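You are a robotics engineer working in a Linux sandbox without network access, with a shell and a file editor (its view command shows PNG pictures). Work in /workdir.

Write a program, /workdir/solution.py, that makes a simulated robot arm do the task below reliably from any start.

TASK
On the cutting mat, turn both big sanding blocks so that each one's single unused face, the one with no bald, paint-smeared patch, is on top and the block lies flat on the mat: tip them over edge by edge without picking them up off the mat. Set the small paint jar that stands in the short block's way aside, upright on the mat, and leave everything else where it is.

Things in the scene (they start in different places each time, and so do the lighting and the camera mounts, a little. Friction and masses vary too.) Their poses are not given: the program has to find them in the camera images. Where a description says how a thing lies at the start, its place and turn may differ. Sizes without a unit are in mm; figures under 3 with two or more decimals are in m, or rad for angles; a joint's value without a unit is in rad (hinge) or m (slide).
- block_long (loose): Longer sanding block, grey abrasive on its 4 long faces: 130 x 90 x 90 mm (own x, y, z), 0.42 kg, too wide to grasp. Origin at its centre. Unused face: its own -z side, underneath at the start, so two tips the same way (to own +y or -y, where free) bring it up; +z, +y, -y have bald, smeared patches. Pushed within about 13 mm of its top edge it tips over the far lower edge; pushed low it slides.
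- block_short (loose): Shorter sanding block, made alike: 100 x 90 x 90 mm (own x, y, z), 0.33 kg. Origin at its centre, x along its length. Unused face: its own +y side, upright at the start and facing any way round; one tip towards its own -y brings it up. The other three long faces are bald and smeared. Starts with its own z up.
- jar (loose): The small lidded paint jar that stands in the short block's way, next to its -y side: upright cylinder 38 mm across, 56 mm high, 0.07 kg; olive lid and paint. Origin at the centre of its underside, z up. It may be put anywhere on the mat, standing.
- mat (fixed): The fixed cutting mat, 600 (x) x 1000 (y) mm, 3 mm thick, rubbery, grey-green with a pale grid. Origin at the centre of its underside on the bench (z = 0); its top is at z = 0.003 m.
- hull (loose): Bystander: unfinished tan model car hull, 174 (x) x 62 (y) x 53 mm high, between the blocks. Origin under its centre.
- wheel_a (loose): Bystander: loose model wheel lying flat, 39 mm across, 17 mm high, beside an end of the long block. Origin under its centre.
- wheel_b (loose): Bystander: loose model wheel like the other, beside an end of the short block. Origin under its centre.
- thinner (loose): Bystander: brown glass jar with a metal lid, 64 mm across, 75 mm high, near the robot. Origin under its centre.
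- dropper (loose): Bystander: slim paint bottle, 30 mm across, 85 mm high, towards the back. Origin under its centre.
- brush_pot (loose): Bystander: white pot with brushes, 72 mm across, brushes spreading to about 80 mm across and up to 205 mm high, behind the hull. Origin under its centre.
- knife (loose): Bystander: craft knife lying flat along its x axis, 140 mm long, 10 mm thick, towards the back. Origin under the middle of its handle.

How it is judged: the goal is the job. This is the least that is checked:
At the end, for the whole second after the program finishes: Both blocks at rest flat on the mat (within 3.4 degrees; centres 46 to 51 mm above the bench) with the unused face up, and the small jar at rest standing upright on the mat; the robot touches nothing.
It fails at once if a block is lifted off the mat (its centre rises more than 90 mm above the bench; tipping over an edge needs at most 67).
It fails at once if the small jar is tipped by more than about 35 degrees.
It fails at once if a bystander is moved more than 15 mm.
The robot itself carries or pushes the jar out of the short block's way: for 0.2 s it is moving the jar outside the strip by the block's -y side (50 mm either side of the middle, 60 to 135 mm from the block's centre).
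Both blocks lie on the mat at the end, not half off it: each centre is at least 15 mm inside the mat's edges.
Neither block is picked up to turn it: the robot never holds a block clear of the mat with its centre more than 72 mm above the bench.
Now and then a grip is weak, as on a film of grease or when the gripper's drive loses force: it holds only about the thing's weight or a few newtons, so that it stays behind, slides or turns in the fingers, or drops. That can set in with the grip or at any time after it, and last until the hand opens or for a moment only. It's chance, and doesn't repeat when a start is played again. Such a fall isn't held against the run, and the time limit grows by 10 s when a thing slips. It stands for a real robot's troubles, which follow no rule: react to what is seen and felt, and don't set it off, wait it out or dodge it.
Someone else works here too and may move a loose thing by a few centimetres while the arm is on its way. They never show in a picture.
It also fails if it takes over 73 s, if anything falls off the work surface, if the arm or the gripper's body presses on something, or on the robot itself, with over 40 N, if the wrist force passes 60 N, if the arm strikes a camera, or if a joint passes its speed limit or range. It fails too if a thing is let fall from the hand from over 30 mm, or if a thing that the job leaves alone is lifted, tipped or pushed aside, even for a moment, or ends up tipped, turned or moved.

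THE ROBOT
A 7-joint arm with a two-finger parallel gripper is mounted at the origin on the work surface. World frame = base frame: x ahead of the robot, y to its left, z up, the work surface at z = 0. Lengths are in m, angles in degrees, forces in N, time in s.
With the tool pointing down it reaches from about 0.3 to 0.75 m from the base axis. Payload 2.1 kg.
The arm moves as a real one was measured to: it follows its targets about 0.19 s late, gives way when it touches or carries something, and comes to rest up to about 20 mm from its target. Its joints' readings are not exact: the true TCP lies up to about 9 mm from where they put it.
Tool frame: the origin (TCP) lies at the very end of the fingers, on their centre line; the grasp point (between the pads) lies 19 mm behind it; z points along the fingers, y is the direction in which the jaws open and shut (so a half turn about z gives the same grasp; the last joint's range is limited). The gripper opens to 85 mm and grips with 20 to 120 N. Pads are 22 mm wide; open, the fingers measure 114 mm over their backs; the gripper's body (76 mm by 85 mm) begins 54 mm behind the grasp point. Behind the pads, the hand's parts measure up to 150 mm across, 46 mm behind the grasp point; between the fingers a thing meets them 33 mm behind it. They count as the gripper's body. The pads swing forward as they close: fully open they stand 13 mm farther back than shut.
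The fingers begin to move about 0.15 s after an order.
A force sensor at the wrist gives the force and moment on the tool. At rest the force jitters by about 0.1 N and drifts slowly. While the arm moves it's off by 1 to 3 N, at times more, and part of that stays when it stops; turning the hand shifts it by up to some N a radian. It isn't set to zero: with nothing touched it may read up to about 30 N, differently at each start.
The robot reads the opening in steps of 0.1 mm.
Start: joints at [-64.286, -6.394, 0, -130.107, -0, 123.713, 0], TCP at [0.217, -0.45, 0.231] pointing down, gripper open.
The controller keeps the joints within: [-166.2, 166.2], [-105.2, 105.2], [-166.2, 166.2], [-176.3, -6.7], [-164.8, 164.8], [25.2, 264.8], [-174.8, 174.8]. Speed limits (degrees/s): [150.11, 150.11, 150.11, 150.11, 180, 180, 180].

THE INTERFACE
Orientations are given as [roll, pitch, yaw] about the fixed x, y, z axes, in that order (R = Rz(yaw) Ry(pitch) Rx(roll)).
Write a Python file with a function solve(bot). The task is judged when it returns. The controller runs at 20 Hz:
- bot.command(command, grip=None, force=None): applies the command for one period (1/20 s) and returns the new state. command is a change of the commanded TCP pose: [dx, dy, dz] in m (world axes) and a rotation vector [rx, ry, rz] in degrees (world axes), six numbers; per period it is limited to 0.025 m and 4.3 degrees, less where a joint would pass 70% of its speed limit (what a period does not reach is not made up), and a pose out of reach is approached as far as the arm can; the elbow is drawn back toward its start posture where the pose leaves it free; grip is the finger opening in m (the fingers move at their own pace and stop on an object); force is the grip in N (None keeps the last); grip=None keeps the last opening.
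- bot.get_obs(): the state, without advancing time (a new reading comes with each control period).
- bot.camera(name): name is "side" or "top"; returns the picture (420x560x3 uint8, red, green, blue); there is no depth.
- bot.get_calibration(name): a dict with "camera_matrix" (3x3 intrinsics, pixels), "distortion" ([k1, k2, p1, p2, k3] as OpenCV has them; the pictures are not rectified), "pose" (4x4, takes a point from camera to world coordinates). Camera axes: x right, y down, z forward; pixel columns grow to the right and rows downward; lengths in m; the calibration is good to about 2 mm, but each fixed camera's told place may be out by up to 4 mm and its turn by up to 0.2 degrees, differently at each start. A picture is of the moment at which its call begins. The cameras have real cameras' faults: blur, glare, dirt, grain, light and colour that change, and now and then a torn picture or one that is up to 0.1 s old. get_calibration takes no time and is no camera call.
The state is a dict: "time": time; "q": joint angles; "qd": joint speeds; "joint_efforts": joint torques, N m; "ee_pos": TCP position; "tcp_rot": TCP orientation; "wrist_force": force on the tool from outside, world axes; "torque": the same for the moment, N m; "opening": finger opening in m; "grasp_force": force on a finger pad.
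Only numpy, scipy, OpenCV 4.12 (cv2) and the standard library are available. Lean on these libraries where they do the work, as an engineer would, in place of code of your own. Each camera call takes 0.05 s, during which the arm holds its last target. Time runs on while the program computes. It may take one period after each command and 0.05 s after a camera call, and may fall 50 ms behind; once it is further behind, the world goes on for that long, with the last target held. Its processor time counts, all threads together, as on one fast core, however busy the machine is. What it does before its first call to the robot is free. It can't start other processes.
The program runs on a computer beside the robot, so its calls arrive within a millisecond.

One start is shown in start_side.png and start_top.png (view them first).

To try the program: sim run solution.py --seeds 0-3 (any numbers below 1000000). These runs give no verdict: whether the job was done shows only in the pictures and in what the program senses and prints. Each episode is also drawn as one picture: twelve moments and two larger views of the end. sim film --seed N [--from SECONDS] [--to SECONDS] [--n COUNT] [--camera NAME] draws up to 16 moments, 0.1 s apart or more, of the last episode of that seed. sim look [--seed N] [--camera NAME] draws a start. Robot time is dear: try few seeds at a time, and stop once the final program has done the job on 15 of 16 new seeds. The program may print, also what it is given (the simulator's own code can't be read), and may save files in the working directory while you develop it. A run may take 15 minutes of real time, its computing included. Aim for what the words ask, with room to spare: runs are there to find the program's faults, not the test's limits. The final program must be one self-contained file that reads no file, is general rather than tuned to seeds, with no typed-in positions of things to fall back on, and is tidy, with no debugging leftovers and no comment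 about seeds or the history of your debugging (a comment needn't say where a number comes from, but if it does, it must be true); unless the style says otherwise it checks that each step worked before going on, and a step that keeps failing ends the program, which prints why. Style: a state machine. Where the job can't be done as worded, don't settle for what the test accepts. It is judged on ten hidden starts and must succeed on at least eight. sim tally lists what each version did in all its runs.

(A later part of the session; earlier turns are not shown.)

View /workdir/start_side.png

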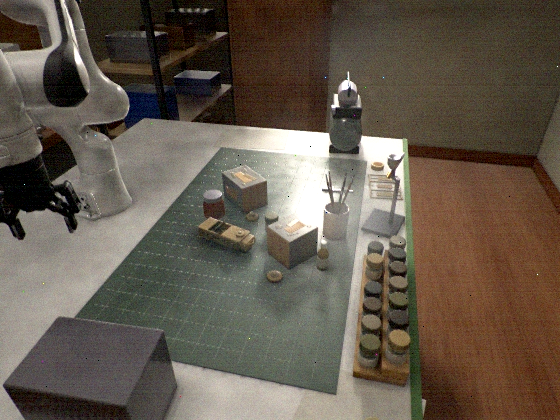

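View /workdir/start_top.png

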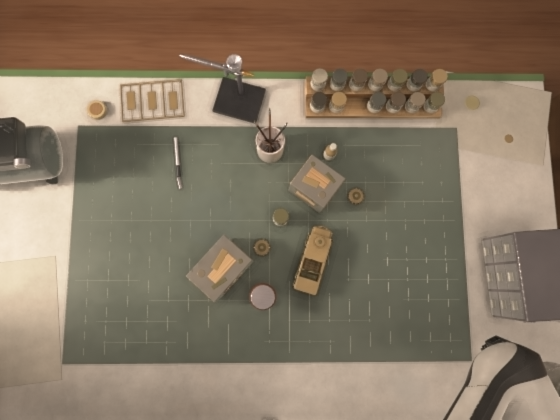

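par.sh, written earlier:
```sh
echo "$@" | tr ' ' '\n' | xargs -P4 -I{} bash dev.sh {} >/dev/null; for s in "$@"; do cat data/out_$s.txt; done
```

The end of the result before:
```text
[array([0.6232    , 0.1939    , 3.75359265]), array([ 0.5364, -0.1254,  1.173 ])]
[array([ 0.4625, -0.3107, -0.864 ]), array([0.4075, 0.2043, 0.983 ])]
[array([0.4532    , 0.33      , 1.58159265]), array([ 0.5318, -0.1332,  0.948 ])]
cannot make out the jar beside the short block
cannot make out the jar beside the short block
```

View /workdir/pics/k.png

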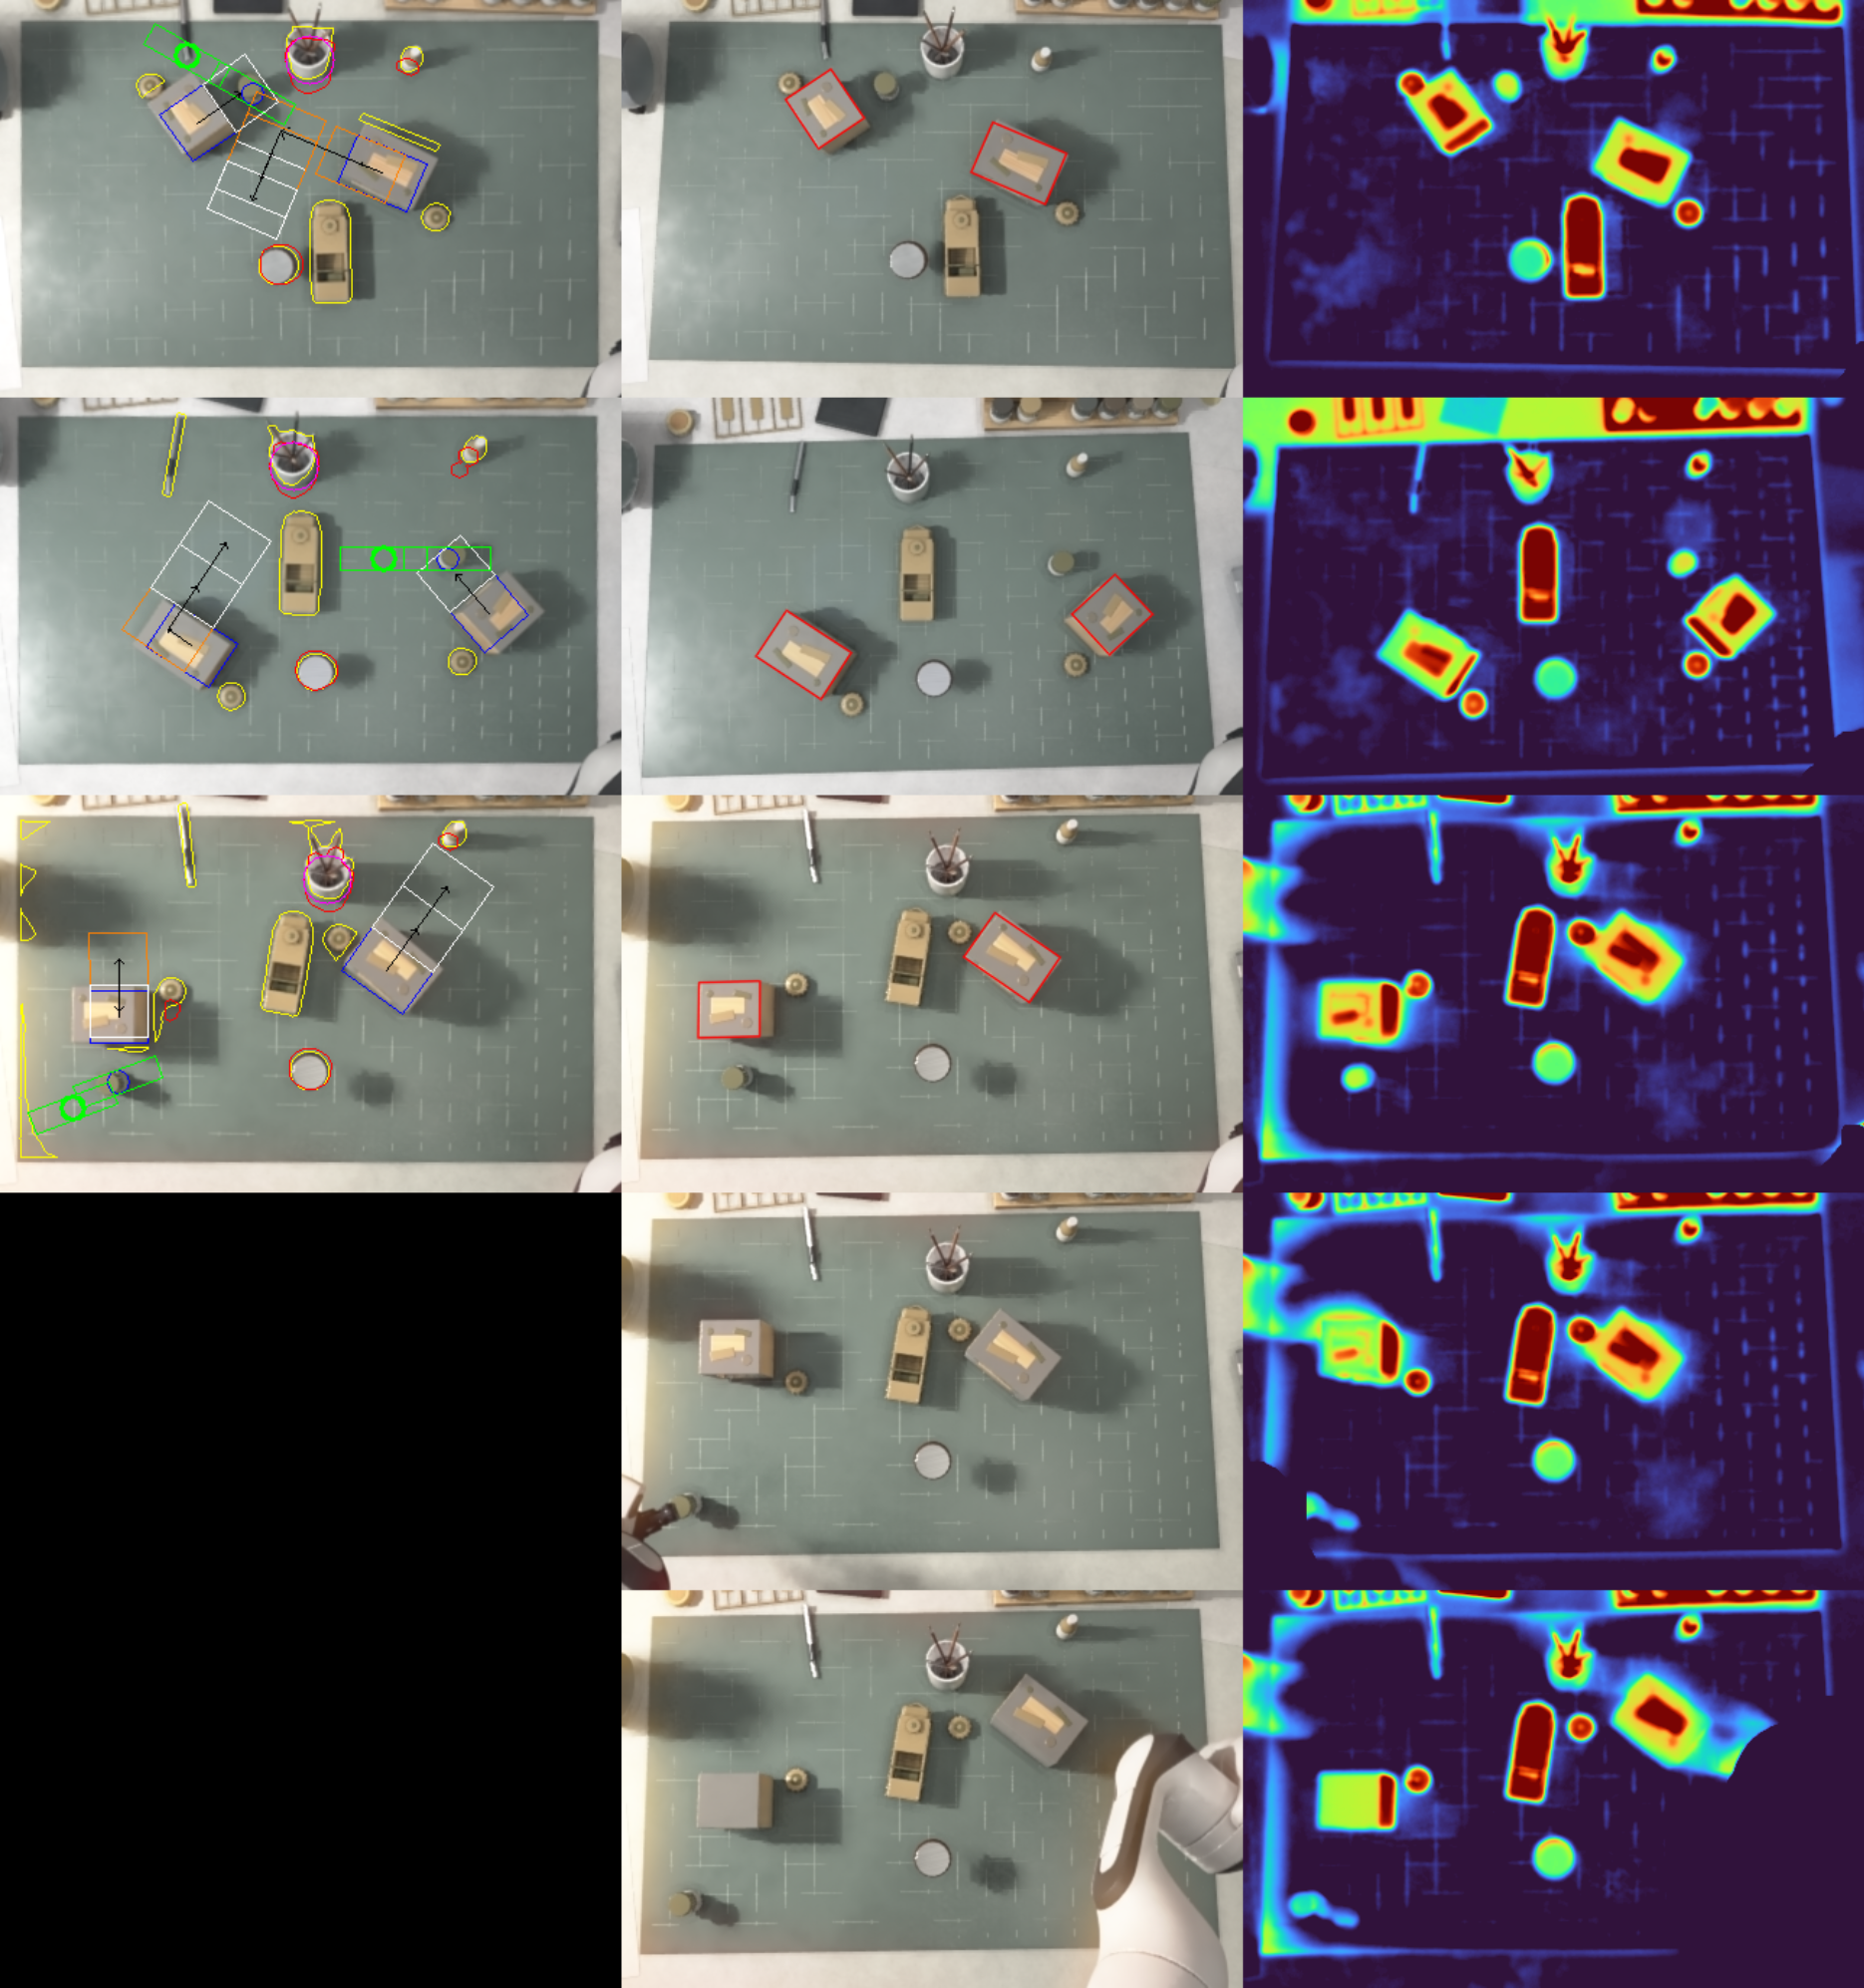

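```bash
cd /workdir && sed -n 1,700p solution.py
```

```bash
cd /workdir && sed -n 700,1400p solution.py
```

```bash
cd /workdir && cat ed.py par.sh devtail.py off.py replay.py; ls data | tr '\n' ' '
```

```text
"""Set the paint jar aside, then tip both sanding blocks until their unused faces are up.

Things are found by fitting their outlines in the two cameras' pictures. A block is tipped by
feeling for its top and its near face with the fingertips and then leading that face along an
arc about the far lower edge. Where a bystander leaves no room for that, the block is first slid
clear with a low push. Job holds the state machine. Units: m, rad, N, s.
"""
from collections import Counter, deque
from dataclasses import dataclass, replace
from enum import Enum, auto
from functools import cached_property
from itertools import permutations, product

import cv2
import numpy as np
from scipy import ndimage
from scipy.spatial.transform import Rotation

cv2.setNumThreads(1)

# Sizes of the things.
MAT_SIZE = np.array([0.6, 1.0])
MAT_Z = 0.003
SIDE = 0.090
BLOCK_TOP = MAT_Z + SIDE
LONG, SHORT = 0.130, 0.100
JAR_RADIUS, JAR_HEIGHT = 0.019, 0.056
KNIFE_LENGTH, KNIFE_WIDTH = 0.140, 0.010
POT_RADIUS, POT_HEIGHT, BRUSH_RADIUS = 0.036, 0.090, 0.042

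# The plan view: a grid over the arm's workspace, indexed [x, y].
CELL = 0.0025
GRID_ORIGIN = np.array([0.1, -0.65])
GRID_SHAPE = (320, 520)

MIN_MATCH = 0.15          # a fit that scores less has not found its thing
MOVED_CHANGE = 0.25       # of change_near, above which a thing counts as moved
WORN_CONTRAST = 0.2       # of wear, above which a face counts as worn

# The hand, and how it is used.
PAD_HALF_WIDTH = 0.011
LINK_HEIGHT = 0.05        # above the TCP, where the fingers' links begin to stand out
GRIP_FORCE = 30.0
# Ways to hold the jar: fingertip height, opening, and a cost. A low grip is preferred, as its
# closing fingers slide the jar to the middle where higher ones would tilt it. The grip by the
# lid keeps the fingers' wide links above the blocks.
GRIPS = [(0.021, 0.078, 0.0), (0.021, 0.064, 0.4), (0.047, 0.064, 2.0)]
CARRY_LIFT = 0.012
OVER_THINGS_Z, OVER_POT_Z = 0.135, 0.25
PUSH_GAP = 0.019          # between the fingers and a block's face as they come down behind it
TIP_DEPTH = 0.011         # of the fingertips below a block's top edge
SHALLOW_TIP_DEPTH = 0.007     # the same with something tall under the fingers
RELEASE_TILT = np.radians(57)     # a block is past its balance at 45 degrees
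SLIDE_OPENING = 0.045
SLIDE_Z = 0.037           # low enough for a block to slide, and above the wheels and the knife
LEAN = np.radians(17)     # keeps the hand's body off a block pushed low, or off the brushes

# The arm.
UP = np.array([0.0, 0.0, 1.0])
SHOULDER = 0.333 * UP
TOOL_LENGTH = 0.28        # from the sixth joint's axis to the TCP
REACH = (0.29, 0.75)

MAX_TRIES = 4


class Failure(Exception):
    """The job cannot go on."""


class Setback(Exception):
    """A step did not work; the arm backs off, looks again and retries."""


# ---------------------------------------------------------------------------------- geometry

def unit(angle):
    return np.stack([np.cos(angle), np.sin(angle)], -1)


def wrap(angle, period=2 * np.pi):
    return (angle + period / 2) % period - period / 2


def at(xy, z):
    """Points in the plane, given a height."""
    xy = np.asarray(xy, float)
    return np.concatenate([xy, np.broadcast_to(z, xy.shape[:-1])[..., None]], -1)


def placed(points, poses):
    """Points (k, 2) of a thing's own frame in the world, for poses (..., 3) = x, y, yaw."""
    poses = np.asarray(poses, float)[..., None, :]
    yaw = poses[..., 2]
    return poses[..., :2] + points[:, :1] * unit(yaw) + points[:, 1:] * unit(yaw + np.pi / 2)


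def lattice(*axes):
    return np.stack(np.meshgrid(*axes, indexing="ij"), -1).reshape(-1, len(axes))


def span(reach, step):
    count = round(reach / step)
    return np.arange(-count, count + 1) * step


def disc(radius):
    size = 2 * round(radius / CELL) + 1
    return cv2.getStructuringElement(cv2.MORPH_ELLIPSE, (size, size))


def disc_mean(plan, radius):
    kernel = disc(radius).astype(np.float32)
    return cv2.filter2D(plan.astype(np.float32), -1, kernel / kernel.sum())


def read_plan(plan, xy):
    """A plan view's values at world points (..., 2)."""
    cells = np.rint((np.asarray(xy) - GRID_ORIGIN) / CELL).astype(int)
    cells = np.clip(cells, 0, np.array(GRID_SHAPE) - 1)
    return plan[cells[..., 0], cells[..., 1]]


GRID_XY = GRID_ORIGIN + CELL * np.stack(np.indices(GRID_SHAPE), -1)


def distance_plan(mask=None, polygons=()):
    """Plan view of the signed distance from the marked cells and the convex polygons."""
    taken = np.zeros(GRID_SHAPE, np.uint8) if mask is None else mask.astype(np.uint8)
    for polygon in polygons:
        cells = np.rint((polygon - GRID_ORIGIN) / CELL).astype(np.int32)
        cv2.fillConvexPoly(taken, cv2.convexHull(np.ascontiguousarray(cells[:, ::-1])), 1)
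    outside = cv2.distanceTransform(1 - taken, cv2.DIST_L2, 3)
    return CELL * (np.minimum(outside, 400) - cv2.distanceTransform(taken, cv2.DIST_L2, 3))


def peaks(plan, count, apart):
    """World positions of a plan view's highest points, which lie some way apart."""
    plan, found = plan.copy(), []
    for _ in range(count):
        row, column = np.unravel_index(plan.argmax(), GRID_SHAPE)
        found.append(GRID_XY[row, column])
        cv2.circle(plan, (int(column), int(row)), round(apart / CELL), float(plan.min()), -1)
    return found


@dataclass
class Prism:
    """An upright shape on the mat: its corners, anticlockwise, and its height."""
    corners: np.ndarray
    height: float
    is_round: bool = False

    @classmethod
    def box(cls, length, width, height):
        return cls(np.array([[1, 1], [-1, 1], [-1, -1], [1, -1]]) * [length / 2, width / 2], height)

    @classmethod
    def cylinder(cls, radius, height):
        return cls(radius * unit(np.arange(12) * np.pi / 6), height, True)

    def vertices(self, poses):
        """The upper corners followed by the lower ones, for each pose."""
        xy = placed(self.corners, poses)
        return np.concatenate([at(xy, MAT_Z + self.height), at(xy, MAT_Z)], -2)


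@dataclass
class Thing:
    name: str
    shape: Prism
    pose: np.ndarray
    tips_left: int = 0                           # blocks are tipped towards their pose's +y

    @property
    def xy(self):
        return self.pose[:2]

    @property
    def ahead(self):
        return unit(self.pose[2] + np.pi / 2)

    def moved(self, step):
        return replace(self, pose=self.pose + at(step, 0.0))

    def reversed(self):
        return replace(self, pose=self.pose + [0, 0, np.pi])

    def footprint(self):
        return placed(self.shape.corners, self.pose)


def wrist_and_elbow(head):
    """Where the arm's wrist and elbow are, given the top of its last link (..., 3)."""
    upper_arm, forearm = 0.327, 0.393
    outward = at(head[..., :2] / np.linalg.norm(head[..., :2], axis=-1, keepdims=True), 0.0)
    wrist = head - 0.088 * outward
    reach = np.linalg.norm(wrist - SHOULDER, axis=-1, keepdims=True)
    bend = np.clip((upper_arm ** 2 + reach ** 2 - forearm ** 2) / (2 * upper_arm * reach), -1, 1)
    slope = np.arcsin((wrist - SHOULDER)[..., 2:] / reach) + np.arccos(bend)
    return wrist, SHOULDER + upper_arm * (np.cos(slope) * outward + np.sin(slope) * UP)


def arm_spheres(tcp, yaw):
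    """Centres and radii of spheres that cover the arm when its tool points down."""
    head = tcp + TOOL_LENGTH * UP
    wrist, elbow = wrist_and_elbow(head)
    bulge, jaw = 0.8 * np.cross(UP, head - wrist), at(unit(yaw + np.pi / 2), 0.0)
    capsules = [(np.zeros(3), SHOULDER, 0.11), (SHOULDER, elbow, 0.11), (elbow, wrist, 0.08),
                ((elbow + wrist + bulge) / 2, wrist + bulge, 0.07), (head + 0.04 * UP, head, 0.07),
                (tcp + 0.21 * UP, tcp + 0.19 * UP, 0.1), (head, tcp + 0.1 * UP, 0.055)]
    capsules += [(tcp + 0.01 * UP + 0.04 * s * jaw, tcp + 0.07 * UP + 0.05 * s * jaw, 0.027)
                 for s in (-1, 1)]
    centres = np.concatenate([np.linspace(a, b, 8) for a, b, _ in capsules])
    return centres, np.repeat([radius for _, _, radius in capsules], 8)


# ------------------------------------------------------------------------------------ vision

class Camera:
    def __init__(self, bot, name):
        calibration = bot.get_calibration(name)
        self.bot, self.name = bot, name
        self.matrix = np.array(calibration["camera_matrix"])
        self.distortion = np.array(calibration["distortion"])
        pose = np.array(calibration["pose"])
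        self.position = pose[:3, 3]
        self.projection = self.matrix @ np.linalg.inv(pose)[:3]

    def project(self, points):
        image = points @ self.projection[:, :3].T + self.projection[:, 3]
        return image[..., :2] / image[..., 2:]

    def arm_circles(self, tcp, yaw):
        """Centres and radii, in pixels, of circles that cover the arm."""
        centres, radii = arm_spheres(tcp, yaw)
        depth = centres @ self.projection[2, :3] + self.projection[2, 3]
        return self.project(centres), radii * self.matrix[0, 0] / depth

    def picture(self, count):
        """The undistorted mean of some pictures, without each pixel's extremes."""
        frames = np.array([self.bot.camera(self.name) for _ in range(count)])
        total = frames.sum(0, dtype=np.float32) - frames.min(0) - frames.max(0)
        image = total / (count - 2)
        if self.distortion.any():
            image = cv2.undistort(image, self.matrix, self.distortion)
        return image


class View:
    """A picture as redness, yellowness and lightness, and which of it the arm leaves clear.

    The channels are log ratios, so shadows and exposure barely change the first two. They are
    scaled so that a plain edge is a step of about 1. Everything on the mat is redder than it.
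    """
    RED, YELLOW, LIGHT = range(3)

    def __init__(self, camera, count, tcp, yaw):
        self.camera = camera
        log = np.log(cv2.GaussianBlur(camera.picture(count), (0, 0), 0.7) + 4)
        mix = [[10, -10, 0], [1.5, 1.5, -3], [1, 1, 1]]
        self.colour = cv2.transform(log, np.array(mix, np.float32))
        clear = np.ones(log.shape[:2], np.uint8)
        for centre, radius in zip(*camera.arm_circles(tcp, yaw)):
            cv2.circle(clear, np.rint(centre).astype(int).tolist(), round(radius), 0, -1)
        self.clear = clear.astype(np.float32)

    def plan(self, image, z):
        """An image of this camera seen as a plan view of the level z."""
        cell_to_world = [[0, CELL, GRID_ORIGIN[0]], [CELL, 0, GRID_ORIGIN[1]], [0, 0, z], [0, 0, 1]]
        return cv2.warpPerspective(image, self.camera.projection @ cell_to_world, GRID_SHAPE[::-1],
                                   flags=cv2.INTER_LINEAR | cv2.WARP_INVERSE_MAP)

    @staticmethod
    def sample(image, pixels):
        grid = pixels.reshape(len(pixels), -1, 2).astype(np.float32)
        values = cv2.remap(image, grid, None, cv2.INTER_LINEAR, borderMode=cv2.BORDER_REPLICATE)
        return values.reshape(pixels.shape[:-1] + image.shape[2:])

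    def shows(self, thing):
        """Whether the arm leaves a thing's outline clear."""
        return self.outline_match(thing.shape, thing.pose[None], 1.0)[1][0] > 0.95

    def silhouette(self, thing):
        pixels = self.camera.project(thing.shape.vertices(thing.pose))
        mask = np.zeros_like(self.clear)
        cv2.fillConvexPoly(mask, cv2.convexHull(np.rint(pixels).astype(np.int32)), 1.0)
        return mask

    def sample_top(self, image, shape, points, poses):
        """An image's values at points of the shape's top face, for each pose."""
        return self.sample(image, self.camera.project(at(placed(points, poses), MAT_Z + shape.height)))

    def above_mat(self, channel):
        """How far a channel stands above that of the bare mat around each pixel."""
        image = cv2.GaussianBlur(self.colour[..., channel], (0, 0), 0.8)
        smooth = np.where(self.clear > 0, cv2.blur(image, (7, 7)), np.float32(10))
        mat = cv2.morphologyEx(smooth, cv2.MORPH_OPEN, np.ones((55, 55), np.uint8))
        excess = image - cv2.blur(mat, (9, 9))
        return excess - np.median(excess[::4, ::4][np.abs(excess[::4, ::4]) < 0.4])

    @cached_property
    def red(self):
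        return self.above_mat(self.RED)

    @cached_property
    def yellow(self):
        return self.above_mat(self.YELLOW)

    @cached_property
    def grey(self):
        """How much each pixel looks like abrasive (0 to 1): not mat, and not tan or olive."""
        tint = self.yellow / np.maximum(self.red, 0.3)
        return np.clip(self.red / 0.5, 0, 1) * np.clip((0.5 - tint) / 0.2, 0, 1)

    def outline_match(self, shape, poses, gap, shift=(0.0, 0.0), clear=None):
        """How well the shape's edges show at each pose (0 to 1), and the share of them in view.

        Colours are compared `gap` pixels to either side of each edge.
        """
        clear = self.clear if clear is None else clear
        n = len(shape.corners)
        ring, following = np.arange(n), np.roll(np.arange(n), -1)
        vertices = shape.vertices(poses)
        along = vertices[:, following, :2] - vertices[:, ring, :2]
        to_camera = self.camera.position[:2] - vertices[:, ring, :2]
        facing = along[..., 1] * to_camera[..., 0] > along[..., 0] * to_camera[..., 1]
        previous = np.roll(facing, 1, axis=1)
        upright = facing ^ previous if shape.is_round else facing | previous
        visible = np.hstack([np.ones_like(facing), facing, upright])
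        against_mat = np.hstack([~facing, facing, facing ^ previous])

        pixels = (self.camera.project(vertices) + np.reshape(shift, (-1, 1, 2))).astype(np.float32)
        start = pixels[:, np.r_[ring, ring + n, ring]]
        edge = pixels[:, np.r_[following, following + n, ring + n]] - start
        length = np.hypot(edge[..., 0], edge[..., 1]) + 1e-6
        normal = edge[..., ::-1] * np.float32([1, -1]) / length[..., None]
        normal *= gap * np.sign(np.sum(normal * (start - pixels.mean(1, keepdims=True)), -1))[..., None]
        fractions = (0.25, 0.75) if shape.is_round else np.linspace(0.1, 0.9, 7).tolist()
        step, seen = 0.0, 1e-6
        for fraction in fractions:
            point = start + fraction * edge
            in_view = self.sample(clear, point)
            across = self.sample(self.colour, point - normal) - self.sample(self.colour, point + normal)
            step, seen = step + across * in_view[..., None], seen + in_view
        step = step / seen[..., None]
        red = np.where(against_mat, np.maximum(step[..., self.RED], 0), step[..., self.RED])
        strength = np.sqrt(red ** 2 + step[..., self.YELLOW] ** 2 + step[..., self.LIGHT] ** 2)
        weight = visible * length * seen / len(fractions)
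        match = (np.sum(weight * np.sqrt(strength / (strength + 0.7)), 1) / weight.sum(1)) ** 2
        return match, weight.sum(1) / np.sum(visible * length, 1)


def fit(score, pose, reach, turn):
    """The pose near `pose` with the highest score(poses, gap), coarse to fine, and that score."""
< truncated lines 356-401 >
...ze is darker and greener than its border."""
    plan = top.plan(top.colour[..., View.RED] + top.colour[..., View.LIGHT], MAT_Z)
    centre = []
    for axis, size in enumerate(MAT_SIZE):
        slope = np.median(ndimage.gaussian_filter1d(plan, 1.0, axis, order=1), axis=1 - axis)
        cells = round(size / CELL)
        first = np.argmax(slope[cells:] - slope[:-cells])
        centre.append(GRID_ORIGIN[axis] + CELL * first + size / 2)
    return np.array(centre)


def inside_mat(mat, xy):
    """Distance of points from the mat's nearest edge, negative off the mat."""
    return np.min(MAT_SIZE / 2 - np.abs(xy - mat), -1)


def block_likeness(top, mat):
    """Plan view that peaks near the middle of the blocks' tops."""
    filled = top.plan(np.clip(top.red / 0.5, 0, 1) * top.clear, BLOCK_TOP)
    grey = top.plan(top.grey * top.clear, BLOCK_TOP)
    return disc_mean(filled, 0.043) * disc_mean(grey, 0.07) * (inside_mat(mat, GRID_XY) > 0.03)


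def find_blocks(top, mat):
    """The long and the short block, anywhere on the mat."""
    shapes = [Prism.box(length, SIDE, SIDE) for length in (LONG, SHORT)]
    fits = [[fit_block(top, shape, at(xy, 0.0), 0.03, np.pi / 2) for shape in shapes]
            for xy in peaks(block_likeness(top, mat), 3, 0.1)]
    pairs = [(a[0], b[1]) for a, b in permutations(fits, 2)]
    (long_pose, long_match), (short_pose, short_match) = max(pairs, key=lambda p: p[0][1] + p[1][1])
    if min(long_match, short_match) < MIN_MATCH:
        raise Setback("cannot make out both blocks")
    return Thing("long block", shapes[0], long_pose, 2), Thing("short block", shapes[1], short_pose, 1)


def find_jar(top, block):
    """The jar beside one of the short block's long faces; turns the block's pose towards it."""
    shape = Prism.cylinder(JAR_RADIUS, JAR_HEIGHT)
    fits = [fit_jar(top, shape, block.xy + side * 0.105 * block.ahead, 0.055) for side in (1, -1)]
    pose, match = max(fits, key=lambda found: found[1])
    if match < MIN_MATCH:
        raise Setback("cannot make out the jar beside the short block")
    if (pose[:2] - block.xy) @ block.ahead < 0:
        block.pose[2] += np.pi
    return Thing("jar", shape, pose)


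def align_camera(view, things):
    """Shift a camera's picture coordinates so that it agrees on where the things are."""
    shifts = lattice(span(5, 0.5), span(5, 0.5))
    total = sum(view.outline_match(thing.shape, np.tile(thing.pose, (len(shifts), 1)), 1.3, shifts)[0]
                for thing in things)
    view.camera.projection[:2] += np.outer(shifts[total.argmax()], view.camera.projection[2])


def change_near(thing, before, now):
    """How far the thing's outline has faded where it was and grown nearby, between two views."""
    poses = thing.pose + lattice(span(0.048, 0.004), span(0.048, 0.004), [0.0])
    clear = before.clear * now.clear
    old, share = before.outline_match(thing.shape, poses, 1.5, clear=clear)
    gain = (now.outline_match(thing.shape, poses, 1.5, clear=clear)[0] - old) * np.minimum(2 * share, 1)
    return gain.max() - gain[len(poses) // 2]


def wear(top, block):
    """How much yellower than the rest the yellowest part of a block's top face is."""
    points = lattice(span(0.036, 0.003), span(0.030, 0.003))
    yellow = top.sample_top(top.yellow, block.shape, points, block.pose[None])
    return np.percentile(yellow, 93) - np.percentile(yellow, 30)


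class Bystanders:
    """Plan views of what must be left alone, and the place of the brush pot, which is tallest."""

    def __init__(self, mat, views, things):
        self.mat = mat
        self.solid = np.zeros(GRID_SHAPE, bool)      # all but the knife
        self.tall = np.zeros(GRID_SHAPE, bool)       # may be nearly as high as a block
        # How knife-like each place is. Part of the knife may lie unseen beyond the mat's border.
        self.border = inside_mat(mat, GRID_XY) < 0.025
        self.slim = np.float32(0.2) * self.border
        self.all = None
        self.redraw(views[0], things)
        # The thinner has much the same outline as the pot, but stands nearer the robot.
        shape = Prism.cylinder(POT_RADIUS, POT_HEIGHT)
        fits = [fit_outline(views, shape, xy, 0.03) for xy in peaks(disc_mean(self.tall, 0.03), 3, 0.08)]
        pose, _ = max(fits, key=lambda found: found[1] + 0.5 * np.linalg.norm(found[0]))
        self.pot = Thing("brush pot", shape, pose)

    def update(self, views, things):
        self.redraw(views[0], things)
        if views[0].shows(self.pot):
            clear = [view for view in views if view.shows(self.pot)]
            self.pot.pose, _ = fit_outline(clear, self.pot.shape, self.pot.xy, 0.045)

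    def redraw(self, top, things):
        """Redraw the places that neither the arm nor one of the things hides."""
        hidden = np.max([top.silhouette(thing) for thing in things] + [1 - top.clear], axis=0)
        shown = 1 - cv2.dilate(hidden, np.ones((7, 7), np.uint8))
        mat = Thing("mat", Prism.box(*(MAT_SIZE - 0.02), 0.0), at(self.mat, 0.0))
        searched = shown * top.silhouette(mat)
        seen = top.plan(searched, MAT_Z) > 0.5

        # Grain makes blobs that are small, and smears on the lens blobs that are faint throughout.
        red = cv2.blur(top.red, (3, 3))
        labels, count = ndimage.label((red > 0.5) & (searched > 0))
        size = np.bincount(labels.ravel())
        strong = np.bincount(labels[red > 0.7], minlength=count + 1)
        solid = (((size >= 30) & (strong >= 8))[labels] & (labels > 0)).astype(np.float32)
        self.solid = np.where(seen, top.plan(solid, MAT_Z) > 0.5, self.solid)

        # The knife shows as a ridge that is wider than the mat's grid lines.
        light = np.clip(top.colour[..., View.LIGHT] * 15, 0, 255).astype(np.uint8)
        ridge = cv2.absdiff(light, cv2.medianBlur(light, 13)) / np.float32(15) + top.red
        ridge = np.clip(cv2.morphologyEx(ridge, cv2.MORPH_OPEN, np.ones((3, 3), np.uint8)), 0, 1)
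        wide = cv2.morphologyEx(self.solid.astype(np.uint8), cv2.MORPH_OPEN, disc(0.0125))
        ridge = top.plan(ridge, MAT_Z) * (1 - cv2.dilate(wide, disc(0.015)))
        self.slim = np.where(seen & ~self.border, ridge, self.slim)
        self.all = self.solid | (distance_plan(None, [self.find_knife().footprint()]) < 0.003)

        # The tan things (hull and wheels) and the slim knife are all well below a block's top.
        level = BLOCK_TOP - 0.01
        grey = (top.plan(solid * top.grey, level) > 0.6).astype(np.uint8)
        tall = cv2.dilate(cv2.morphologyEx(grey, cv2.MORPH_OPEN, disc(0.0075)), disc(0.004)) > 0
        self.tall = np.where(top.plan(shown, level) > 0.5, tall, self.tall)

    def find_knife(self):
        shape = Prism.box(KNIFE_LENGTH, KNIFE_WIDTH, KNIFE_WIDTH)
        axis, aside = lattice(span(KNIFE_LENGTH / 2, 0.01), [0.0]), np.array([0, 0.0125])
        slim = cv2.blur(self.slim, (3, 3))

        def score(poses, _):
            middle, left, right = (read_plan(slim, placed(axis + k * aside, poses)) for k in (0, 1, -1))
            return (middle - 0.5 * np.maximum(left, right)).mean(1)
        lines = disc_mean(slim - cv2.medianBlur(np.uint8(100 * slim), 15) / 100, 0.03)
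        fits = [fit(score, at(xy, 0.0), 0.03, np.pi / 2) for xy in peaks(lines, 3, 0.05)]
        return Thing("knife", shape, max(fits, key=lambda found: found[1])[0])

    def above_wheels(self):
        """Everything but the wheels and the knife."""
        return self.tall | (cv2.morphologyEx(self.all.astype(np.uint8), cv2.MORPH_OPEN, disc(0.027)) > 0)

    def from_brushes(self, xy):
        return np.linalg.norm(xy - self.pot.xy, axis=-1) - BRUSH_RADIUS


# ---------------------------------------------------------------------------------- planning

def shortfall(room, wanted):
    """A cost that is 0 with the wanted room, 1 with none, and grows quickly on overlap."""
    return (np.maximum(wanted - room, 0) / wanted) ** 2


def out_of_reach(xy):
    radius = np.linalg.norm(xy, axis=-1)
    return shortfall(np.minimum(radius - REACH[0], REACH[1] - radius) + 0.03, 0.04)


def rectangle(half_x, half_y):
    return lattice(np.linspace(-half_x, half_x, 3), np.linspace(-half_y, half_y, 9))


HAND_BODY = rectangle(0.038, 0.043)
HAND_OUTLINE = np.vstack([rectangle(0.018, 0.072), HAND_BODY])


def tipping_opening(block):
    """Fingers set wide on a block's face keep it from swivelling."""
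    return 0.048 + 0.8 * (2 * block.shape.corners[0, 0] - SHORT)


@dataclass
class Push:
    """One tip or slide of a block."""
    block: Thing
    heading: float
    distance: float
    tips: bool
    cost: float
    sidestep: float = 0.0         # of the hand, to the left of the block's middle
    lean: float = 0.0             # of the hand; positive points the fingers ahead

    @property
    def direction(self):
        return unit(self.heading)

    @property
    def opening(self):
        return tipping_opening(self.block) if self.tips else SLIDE_OPENING

    def result(self):
        return self.block.moved(self.distance * self.direction)

    def hand_pose(self, gap):
        """Where the hand is when its fingers are `gap` short of the block's near face."""
        to_face = np.max((self.block.xy - self.block.footprint()) @ self.direction)
        overhang = TIP_DEPTH * max(-self.lean, 0)
        offset = np.array([[-to_face - PAD_HALF_WIDTH - overhang - gap, self.sidestep]])
        return at(placed(offset, at(self.block.xy, self.heading))[0], self.heading)

    def choose_stance(self, bystanders):
        """Set the hand's lean and sidestep; in a tip they keep it away from the brushes."""
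        if not self.tips:
            self.lean = LEAN
            return
        left = (bystanders.pot.xy - self.block.xy) @ unit(self.heading + np.pi / 2)
        poses = [self.hand_pose(gap) for gap in np.linspace(PUSH_GAP, -0.1, 7)]
        room = bystanders.from_brushes(placed(HAND_OUTLINE, poses)).min(1)
        if room.min() < 0.02 and abs(left) > 0.04:
            self.sidestep = -np.sign(left) * 0.008
        if room[0] < 0.02 and room[0] < room[2] - 0.005:
            self.lean = -LEAN

    def ground(self):
        """Points whose convex hull has to be clear of the jar."""
        start = self.block.moved((0.0 if self.tips else -0.05) * self.direction)
        return np.vstack([start.footprint(), self.result().footprint()])


class Router:
    """Finds the pushes that turn a block with the most room, sliding it only where it must.

    The block never swivels, so its places form a square grid in its own frame. Costs are arrays
    over that grid, and the route is found by dynamic programming backwards from the last tip.
    """
    STEP, STEPS, LONGEST_SLIDE = 0.01, 30, 18
    BORDER = 0.2
    SLIDE_COST, COLLISION_COST = 1.0, 6.0

    def __init__(self, block, other, jar, bystanders):
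        self.block = block
        axis = span(self.STEP * self.STEPS + self.BORDER, self.STEP / 2)
        points = placed(lattice(axis, axis), block.pose).reshape(len(axis), len(axis), 2)

        def room_from(mask):
            return read_plan(distance_plan(mask, [other.footprint()]), points)
        self.from_all, self.from_tall = room_from(bystanders.all), room_from(bystanders.tall)
        self.from_bulky, self.from_other = room_from(bystanders.above_wheels()), room_from(None)
        self.from_brushes = bystanders.from_brushes(points)
        self.from_jar = np.linalg.norm(points - (jar.xy if jar else np.inf), axis=-1) - JAR_RADIUS
        self.on_mat = inside_mat(bystanders.mat, points)
        self.reach = -out_of_reach(points)

    def least(self, field, heading, back, front, half_width):
        """For each place of the block, a field's least value in a box that lies along `heading`."""
        corners = placed(np.array([[back, -half_width], [front, half_width]]), [0, 0, heading])
        low, high = np.rint((np.sort(corners, axis=0) + self.BORDER) * 2 / self.STEP).astype(int)
        eroded = cv2.erode(field.astype(np.float32), np.ones(high - low + 1, np.uint8), anchor=(0, 0))
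        return eroded[low[0]::2, low[1]::2][:2 * self.STEPS + 1, :2 * self.STEPS + 1]

    def standing_cost(self):
        half_length = self.block.shape.corners[0, 0]
        room, from_jar, on_mat = (self.least(field, 0, -half_length, half_length, SIDE / 2)
                                  for field in (self.from_all, self.from_jar, self.on_mat))
        return (2 * shortfall(room, 0.015) + 0.1 * shortfall(room, 0.04)
                + self.COLLISION_COST * (room < -0.003)
                + 0.8 * (from_jar < 0.015) + 1.3 * shortfall(on_mat + 0.005, 0.025))

    def tipping_hand_cost(self):
        def room(field, back, front, half_width):
            return self.least(field, np.pi / 2, back - SIDE / 2, front - SIDE / 2, half_width)
        fingers = tipping_opening(self.block) / 2 + 0.012
        return (0.5 * np.minimum(shortfall(room(self.from_tall, -0.04, 0, fingers), 0.01), 1)
                + 2 * shortfall(room(self.from_other, -0.04, 0, fingers), 0.01)
                + 0.3 * np.minimum(shortfall(room(self.from_brushes, -0.07, 0.13, 0.07), 0.02), 1)
                + 2 * shortfall(room(self.from_brushes, -0.045, 0.13, 0.058), 0.015)
                - room(self.reach, -0.03, 0.09, 0))

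    def sliding_hand_cost(self, heading):
        face = -np.max(self.block.shape.corners @ unit(heading))

        def room(field, back, half_width):
            return self.least(field, heading, face + back, face - 0.005, half_width)
        return (3 * shortfall(room(self.from_bulky, -0.05, 0.035), 0.012)
                + 3 * shortfall(room(self.from_tall, -0.07, 0.055), 0.012)
                + 3 * shortfall(room(self.from_brushes, -0.12, 0.07), 0.02)
                + 0.8 * (room(self.from_jar, -0.05, 0.045) < 0.015) - room(self.reach, -0.08, 0))

    def ahead_of(self, costs):
        """A function that gives, for each place, the cost some grid steps away from it."""
        margin, size = self.LONGEST_SLIDE, len(costs)
        padded = np.pad(costs, margin, constant_values=np.inf)
        return lambda step: padded[margin + step[0]:, margin + step[1]:][:size, :size]

    def route(self):
        standing = self.standing_cost()
        standing_at = self.ahead_of(standing)
        tip_step = np.array([0, round(SIDE / self.STEP)])
        tip = [(tip_step, standing_at(tip_step) + self.tipping_hand_cost())]
        slides = [(np.zeros(2, int), np.zeros_like(standing))]
        for way in np.array([[1, 0], [0, 1], [-1, 0], [0, -1]]):
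            worst = self.sliding_hand_cost(np.arctan2(way[1], way[0]))
            passing_at = self.ahead_of(standing + worst)
            for count in range(1, self.LONGEST_SLIDE + 1):
                worst = np.maximum(worst, passing_at(count * way))
                if count > 1:
                    slides.append((count * way, self.SLIDE_COST + 2 * count * self.STEP + worst))

        stages = [slides, slides, tip] * self.block.tips_left
        to_go, choices = np.zeros_like(standing), []
```

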